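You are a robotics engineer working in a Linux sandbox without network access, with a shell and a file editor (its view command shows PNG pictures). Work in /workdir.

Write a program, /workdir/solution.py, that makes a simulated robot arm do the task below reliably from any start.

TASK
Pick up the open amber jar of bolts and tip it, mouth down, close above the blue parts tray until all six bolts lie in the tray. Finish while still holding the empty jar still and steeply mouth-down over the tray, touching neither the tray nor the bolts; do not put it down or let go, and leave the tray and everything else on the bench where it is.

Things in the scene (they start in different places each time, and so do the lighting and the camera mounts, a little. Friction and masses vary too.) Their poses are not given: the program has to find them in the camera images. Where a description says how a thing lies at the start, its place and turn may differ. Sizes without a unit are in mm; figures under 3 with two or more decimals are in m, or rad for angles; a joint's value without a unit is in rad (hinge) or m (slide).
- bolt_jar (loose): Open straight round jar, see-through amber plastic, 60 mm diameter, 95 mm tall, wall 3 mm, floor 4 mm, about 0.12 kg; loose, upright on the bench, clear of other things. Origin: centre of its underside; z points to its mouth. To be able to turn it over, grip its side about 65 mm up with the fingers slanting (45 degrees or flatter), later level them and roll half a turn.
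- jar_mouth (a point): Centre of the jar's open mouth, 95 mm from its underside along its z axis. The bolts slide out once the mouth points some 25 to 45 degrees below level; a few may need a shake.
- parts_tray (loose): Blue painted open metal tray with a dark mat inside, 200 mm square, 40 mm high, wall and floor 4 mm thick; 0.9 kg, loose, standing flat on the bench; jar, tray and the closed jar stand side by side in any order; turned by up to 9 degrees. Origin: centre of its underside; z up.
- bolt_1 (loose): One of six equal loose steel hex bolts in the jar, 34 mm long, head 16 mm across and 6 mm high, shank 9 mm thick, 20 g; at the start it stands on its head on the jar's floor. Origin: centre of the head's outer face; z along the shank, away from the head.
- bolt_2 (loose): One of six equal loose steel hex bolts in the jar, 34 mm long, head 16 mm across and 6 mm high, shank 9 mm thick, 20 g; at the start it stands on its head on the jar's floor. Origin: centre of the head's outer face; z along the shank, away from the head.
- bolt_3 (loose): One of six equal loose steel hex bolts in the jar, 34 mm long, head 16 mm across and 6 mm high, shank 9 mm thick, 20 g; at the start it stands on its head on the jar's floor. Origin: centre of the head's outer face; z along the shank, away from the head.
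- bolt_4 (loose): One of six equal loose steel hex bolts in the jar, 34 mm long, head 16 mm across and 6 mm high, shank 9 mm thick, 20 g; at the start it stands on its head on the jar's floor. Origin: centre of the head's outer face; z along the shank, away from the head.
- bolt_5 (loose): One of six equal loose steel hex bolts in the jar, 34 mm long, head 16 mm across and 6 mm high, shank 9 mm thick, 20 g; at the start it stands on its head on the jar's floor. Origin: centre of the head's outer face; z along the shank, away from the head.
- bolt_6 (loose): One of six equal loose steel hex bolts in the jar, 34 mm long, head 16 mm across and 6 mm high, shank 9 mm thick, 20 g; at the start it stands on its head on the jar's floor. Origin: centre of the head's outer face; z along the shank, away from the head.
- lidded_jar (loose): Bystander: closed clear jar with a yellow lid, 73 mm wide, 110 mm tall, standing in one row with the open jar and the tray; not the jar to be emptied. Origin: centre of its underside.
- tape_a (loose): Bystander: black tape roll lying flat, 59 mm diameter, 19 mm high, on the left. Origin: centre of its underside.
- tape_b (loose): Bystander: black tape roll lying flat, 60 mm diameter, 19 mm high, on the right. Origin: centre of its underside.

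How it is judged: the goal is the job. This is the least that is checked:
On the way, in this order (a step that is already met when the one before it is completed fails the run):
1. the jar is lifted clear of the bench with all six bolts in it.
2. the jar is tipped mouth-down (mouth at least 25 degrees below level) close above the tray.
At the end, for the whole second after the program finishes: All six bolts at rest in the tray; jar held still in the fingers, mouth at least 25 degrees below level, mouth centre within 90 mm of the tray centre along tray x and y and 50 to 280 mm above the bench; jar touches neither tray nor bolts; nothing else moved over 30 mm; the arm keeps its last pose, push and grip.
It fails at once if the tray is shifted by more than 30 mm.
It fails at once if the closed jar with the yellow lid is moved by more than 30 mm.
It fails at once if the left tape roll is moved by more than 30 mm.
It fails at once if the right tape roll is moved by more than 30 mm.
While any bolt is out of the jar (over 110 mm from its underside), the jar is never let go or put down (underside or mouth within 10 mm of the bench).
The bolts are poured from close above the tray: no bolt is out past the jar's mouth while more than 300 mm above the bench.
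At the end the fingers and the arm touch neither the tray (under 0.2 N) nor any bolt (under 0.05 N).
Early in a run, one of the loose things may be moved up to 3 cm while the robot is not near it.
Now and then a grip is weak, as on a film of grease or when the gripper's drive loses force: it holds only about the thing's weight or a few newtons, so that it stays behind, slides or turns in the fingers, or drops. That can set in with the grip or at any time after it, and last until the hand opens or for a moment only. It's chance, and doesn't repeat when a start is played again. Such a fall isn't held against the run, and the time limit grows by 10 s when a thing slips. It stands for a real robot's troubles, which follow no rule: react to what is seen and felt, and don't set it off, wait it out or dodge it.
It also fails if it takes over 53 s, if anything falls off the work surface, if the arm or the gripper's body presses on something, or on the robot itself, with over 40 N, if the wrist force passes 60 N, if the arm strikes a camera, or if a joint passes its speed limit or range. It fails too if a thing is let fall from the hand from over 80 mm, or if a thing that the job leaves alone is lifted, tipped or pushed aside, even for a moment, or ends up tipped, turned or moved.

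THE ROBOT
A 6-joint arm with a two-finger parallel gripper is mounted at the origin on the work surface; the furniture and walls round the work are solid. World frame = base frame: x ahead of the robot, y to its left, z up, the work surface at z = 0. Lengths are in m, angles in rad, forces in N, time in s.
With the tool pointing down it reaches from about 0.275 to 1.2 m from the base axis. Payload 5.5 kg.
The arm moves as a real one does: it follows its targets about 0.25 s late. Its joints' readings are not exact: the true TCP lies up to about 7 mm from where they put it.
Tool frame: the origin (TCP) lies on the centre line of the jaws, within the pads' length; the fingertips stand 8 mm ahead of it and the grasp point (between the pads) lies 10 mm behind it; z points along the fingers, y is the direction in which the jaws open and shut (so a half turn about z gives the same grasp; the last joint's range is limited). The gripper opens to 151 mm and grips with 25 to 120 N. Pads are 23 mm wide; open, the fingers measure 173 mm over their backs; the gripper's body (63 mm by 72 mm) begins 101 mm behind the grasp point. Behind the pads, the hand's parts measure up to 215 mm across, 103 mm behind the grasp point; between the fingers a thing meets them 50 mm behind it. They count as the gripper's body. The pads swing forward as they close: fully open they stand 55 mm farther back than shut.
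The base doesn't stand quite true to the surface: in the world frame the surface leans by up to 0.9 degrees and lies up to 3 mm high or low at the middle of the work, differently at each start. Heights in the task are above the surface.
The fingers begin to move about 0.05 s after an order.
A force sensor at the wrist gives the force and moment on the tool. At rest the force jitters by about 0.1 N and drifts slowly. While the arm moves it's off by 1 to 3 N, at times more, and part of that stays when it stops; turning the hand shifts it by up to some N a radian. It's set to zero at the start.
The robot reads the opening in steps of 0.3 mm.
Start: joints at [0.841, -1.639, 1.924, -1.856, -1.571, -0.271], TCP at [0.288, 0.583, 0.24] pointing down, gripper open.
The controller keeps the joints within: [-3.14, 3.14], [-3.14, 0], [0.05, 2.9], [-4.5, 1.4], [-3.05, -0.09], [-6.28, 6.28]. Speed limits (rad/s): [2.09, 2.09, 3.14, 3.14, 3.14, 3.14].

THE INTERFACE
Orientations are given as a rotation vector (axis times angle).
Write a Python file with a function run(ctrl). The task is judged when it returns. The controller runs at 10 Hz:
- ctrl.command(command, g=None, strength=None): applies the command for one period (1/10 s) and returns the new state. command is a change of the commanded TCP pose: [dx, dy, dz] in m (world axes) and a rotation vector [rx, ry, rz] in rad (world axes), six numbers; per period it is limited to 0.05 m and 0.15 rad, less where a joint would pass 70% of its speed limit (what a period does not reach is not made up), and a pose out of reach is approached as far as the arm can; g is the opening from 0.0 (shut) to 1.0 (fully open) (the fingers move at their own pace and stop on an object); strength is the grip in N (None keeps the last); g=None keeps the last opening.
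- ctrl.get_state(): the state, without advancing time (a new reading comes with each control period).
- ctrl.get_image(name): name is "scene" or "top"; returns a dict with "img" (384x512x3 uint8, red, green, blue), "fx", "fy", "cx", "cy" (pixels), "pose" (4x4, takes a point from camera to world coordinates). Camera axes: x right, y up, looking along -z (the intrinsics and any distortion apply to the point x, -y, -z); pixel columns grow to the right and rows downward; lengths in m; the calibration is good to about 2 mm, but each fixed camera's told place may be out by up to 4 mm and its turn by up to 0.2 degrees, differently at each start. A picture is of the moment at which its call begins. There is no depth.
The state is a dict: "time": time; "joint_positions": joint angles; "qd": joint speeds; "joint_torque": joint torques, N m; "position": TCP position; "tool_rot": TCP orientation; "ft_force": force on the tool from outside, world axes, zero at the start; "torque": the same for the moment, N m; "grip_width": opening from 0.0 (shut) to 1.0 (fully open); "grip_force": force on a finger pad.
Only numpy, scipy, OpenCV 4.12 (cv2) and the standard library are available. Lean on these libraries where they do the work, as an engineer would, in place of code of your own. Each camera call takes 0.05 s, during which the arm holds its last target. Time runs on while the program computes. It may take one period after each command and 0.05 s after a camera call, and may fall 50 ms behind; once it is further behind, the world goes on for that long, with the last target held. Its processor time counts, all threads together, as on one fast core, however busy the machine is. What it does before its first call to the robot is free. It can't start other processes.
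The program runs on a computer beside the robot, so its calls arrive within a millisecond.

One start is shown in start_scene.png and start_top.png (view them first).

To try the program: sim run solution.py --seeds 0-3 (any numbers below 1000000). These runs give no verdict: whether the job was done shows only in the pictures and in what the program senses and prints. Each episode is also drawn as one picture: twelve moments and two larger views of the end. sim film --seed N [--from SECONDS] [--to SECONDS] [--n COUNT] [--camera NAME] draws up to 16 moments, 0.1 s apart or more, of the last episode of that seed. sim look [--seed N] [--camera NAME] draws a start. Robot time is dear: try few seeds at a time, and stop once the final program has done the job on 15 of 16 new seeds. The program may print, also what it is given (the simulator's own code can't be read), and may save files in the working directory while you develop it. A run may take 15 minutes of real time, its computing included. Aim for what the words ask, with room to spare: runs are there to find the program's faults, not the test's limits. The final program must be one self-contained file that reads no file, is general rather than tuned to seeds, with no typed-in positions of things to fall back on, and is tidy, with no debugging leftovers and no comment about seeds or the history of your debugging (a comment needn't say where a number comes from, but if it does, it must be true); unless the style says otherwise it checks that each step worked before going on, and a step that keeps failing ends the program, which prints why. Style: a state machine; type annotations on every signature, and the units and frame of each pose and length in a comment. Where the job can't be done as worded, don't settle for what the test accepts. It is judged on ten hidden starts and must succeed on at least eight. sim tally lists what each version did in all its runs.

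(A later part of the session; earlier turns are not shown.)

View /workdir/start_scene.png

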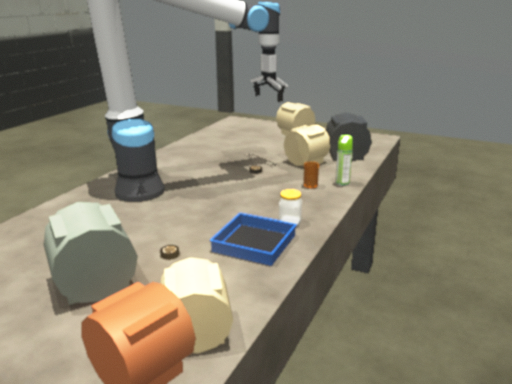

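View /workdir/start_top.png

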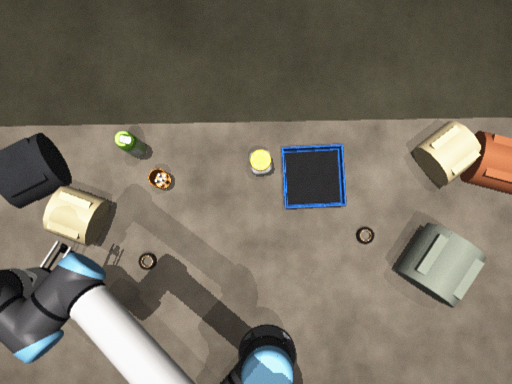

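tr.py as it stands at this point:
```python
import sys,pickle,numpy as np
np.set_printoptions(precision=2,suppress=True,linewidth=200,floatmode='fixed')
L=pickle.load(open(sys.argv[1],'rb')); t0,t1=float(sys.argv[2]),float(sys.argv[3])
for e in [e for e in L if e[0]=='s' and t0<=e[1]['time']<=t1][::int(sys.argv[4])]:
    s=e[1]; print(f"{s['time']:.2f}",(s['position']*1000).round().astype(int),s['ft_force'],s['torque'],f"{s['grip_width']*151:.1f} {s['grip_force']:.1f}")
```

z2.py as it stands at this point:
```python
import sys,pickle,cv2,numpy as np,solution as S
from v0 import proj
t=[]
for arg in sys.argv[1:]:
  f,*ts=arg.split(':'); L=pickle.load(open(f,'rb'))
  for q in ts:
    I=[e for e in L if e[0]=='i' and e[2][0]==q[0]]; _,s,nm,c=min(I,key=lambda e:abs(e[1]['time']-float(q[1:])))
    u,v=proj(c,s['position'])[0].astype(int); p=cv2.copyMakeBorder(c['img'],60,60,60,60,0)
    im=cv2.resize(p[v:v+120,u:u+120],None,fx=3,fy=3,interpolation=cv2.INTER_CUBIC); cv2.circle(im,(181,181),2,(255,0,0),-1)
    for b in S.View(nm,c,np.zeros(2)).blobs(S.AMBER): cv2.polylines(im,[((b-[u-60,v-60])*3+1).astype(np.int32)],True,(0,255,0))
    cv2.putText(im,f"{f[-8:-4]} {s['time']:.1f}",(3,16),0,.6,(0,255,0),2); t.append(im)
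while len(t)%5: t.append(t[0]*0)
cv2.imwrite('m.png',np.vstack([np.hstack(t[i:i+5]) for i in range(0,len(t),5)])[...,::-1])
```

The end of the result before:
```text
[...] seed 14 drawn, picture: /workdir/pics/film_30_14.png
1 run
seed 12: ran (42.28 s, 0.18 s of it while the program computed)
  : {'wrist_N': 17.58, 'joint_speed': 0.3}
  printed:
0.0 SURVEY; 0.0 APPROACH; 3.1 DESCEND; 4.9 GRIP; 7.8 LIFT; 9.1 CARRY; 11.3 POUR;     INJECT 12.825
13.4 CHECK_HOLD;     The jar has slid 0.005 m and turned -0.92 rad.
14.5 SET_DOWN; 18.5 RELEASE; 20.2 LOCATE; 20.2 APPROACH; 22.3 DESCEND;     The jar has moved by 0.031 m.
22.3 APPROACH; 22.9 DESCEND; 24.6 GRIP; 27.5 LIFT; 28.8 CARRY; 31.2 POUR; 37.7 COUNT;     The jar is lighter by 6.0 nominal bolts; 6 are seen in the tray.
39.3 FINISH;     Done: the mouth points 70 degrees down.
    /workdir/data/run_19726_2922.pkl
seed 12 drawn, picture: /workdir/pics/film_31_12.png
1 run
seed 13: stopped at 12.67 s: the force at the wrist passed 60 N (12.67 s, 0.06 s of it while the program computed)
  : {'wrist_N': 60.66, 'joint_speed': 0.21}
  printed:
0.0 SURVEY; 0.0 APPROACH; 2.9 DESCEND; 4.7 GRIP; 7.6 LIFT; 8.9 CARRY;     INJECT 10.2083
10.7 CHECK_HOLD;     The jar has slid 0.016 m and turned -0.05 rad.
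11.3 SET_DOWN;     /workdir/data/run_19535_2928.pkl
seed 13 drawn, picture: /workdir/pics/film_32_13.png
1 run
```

```bash
cd /workdir; ls data/run_19535*; python3 tr.py data/run_19535_2928.pkl 9.8 13 1; sim film --seed 13 --from 10.1 --to 12.7 --n 8 --camera scene;  python3 z2.py data/run_19535_2928.pkl:s10:s10.5:s11.3:t11.3 data/run_19758_2924.pkl:t19.9:s19.9:t30.3:s30.3:t33:s33:t35:s35:t48:t60:s60
```

View /workdir/m.png

```text
data/run_19535_2928.pkl
9.91 [535  67  98] [ 1.16  0.01 -3.30] [ 0.96 -3.74  0.03] 58.7 63.6
10.06 [531  94 109] [ 0.20  1.61 -1.66] [ 0.50 -3.68  0.03] 58.7 63.6
10.21 [527 120 115] [ 2.41  1.39 -1.89] [ 0.08 -3.75  0.03] 58.7 63.6
10.36 [522 147 118] [ 0.88 -0.91  1.99] [-0.27 -2.88  0.00] 64.0 60.0
10.51 [518 174 120] [ 0.28 -0.91  2.86] [-0.65 -2.79  0.12] 64.5 60.0
10.66 [514 201 120] [-0.00 -1.14  0.52] [-1.00 -2.83  0.08] 64.5 60.0
10.81 [510 227 120] [ 0.69  1.51 -3.52] [-1.56 -3.43 -0.07] 60.6 62.1
10.91 [509 237 120] [ 1.28  1.00 -1.71] [-1.68 -3.30 -0.07] 60.6 62.1
11.01 [509 243 121] [ 0.04  0.78 -2.49] [-1.76 -3.16  0.01] 60.6 62.2
11.11 [509 245 121] [ 0.60  0.26 -2.43] [-1.85 -3.26  0.00] 60.6 62.1
11.21 [509 247 121] [ 0.93  0.31 -2.71] [-1.86 -3.26 -0.01] 60.6 62.1
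11.31 [509 247 121] [ 0.84  0.69 -2.29] [-1.88 -3.26 -0.01] 60.6 62.2
11.51 [509 248 121] [ 0.62  0.40 -2.45] [-1.89 -3.26  0.00] 60.6 62.2
11.61 [509 248 121] [ 0.74  0.23 -2.59] [-1.89 -3.26 -0.00] 60.6 62.2
11.71 [509 248 121] [ 0.53  0.24 -2.53] [-1.89 -3.26 -0.01] 60.6 62.2
11.81 [509 248 121] [ 0.56  0.30 -2.24] [-1.87 -3.23 -0.00] 60.6 62.2
11.91 [509 248 120] [ 0.99  0.25 -2.28] [-1.86 -3.21  0.00] 60.6 62.2
12.01 [509 248 118] [ 0.94  0.26 -2.71] [-1.86 -3.21 -0.01] 60.6 62.2
12.11 [509 248 115] [ 1.13  0.24 -2.52] [-1.87 -3.21 -0.00] 60.6 62.1
12.21 [509 248 111] [ 0.77  1.01 -1.88] [-1.88 -3.23 -0.01] 60.6 62.1
12.31 [509 248 106] [ 0.50  0.75 -1.33] [-1.88 -3.23 -0.01] 60.6 62.1
12.41 [509 248 101] [ 0.47  0.86 -1.64] [-1.88 -3.24 -0.01] 60.6 62.1
12.51 [509 248  96] [ 1.32  0.31 -1.91] [-1.88 -3.23 -0.01] 60.6 62.1
12.61 [508 248  92] [ 1.78 -1.87 40.03] [5.21 9.20 0.50] 60.6 65.1
picture: /workdir/pics/part_2_13.png
```

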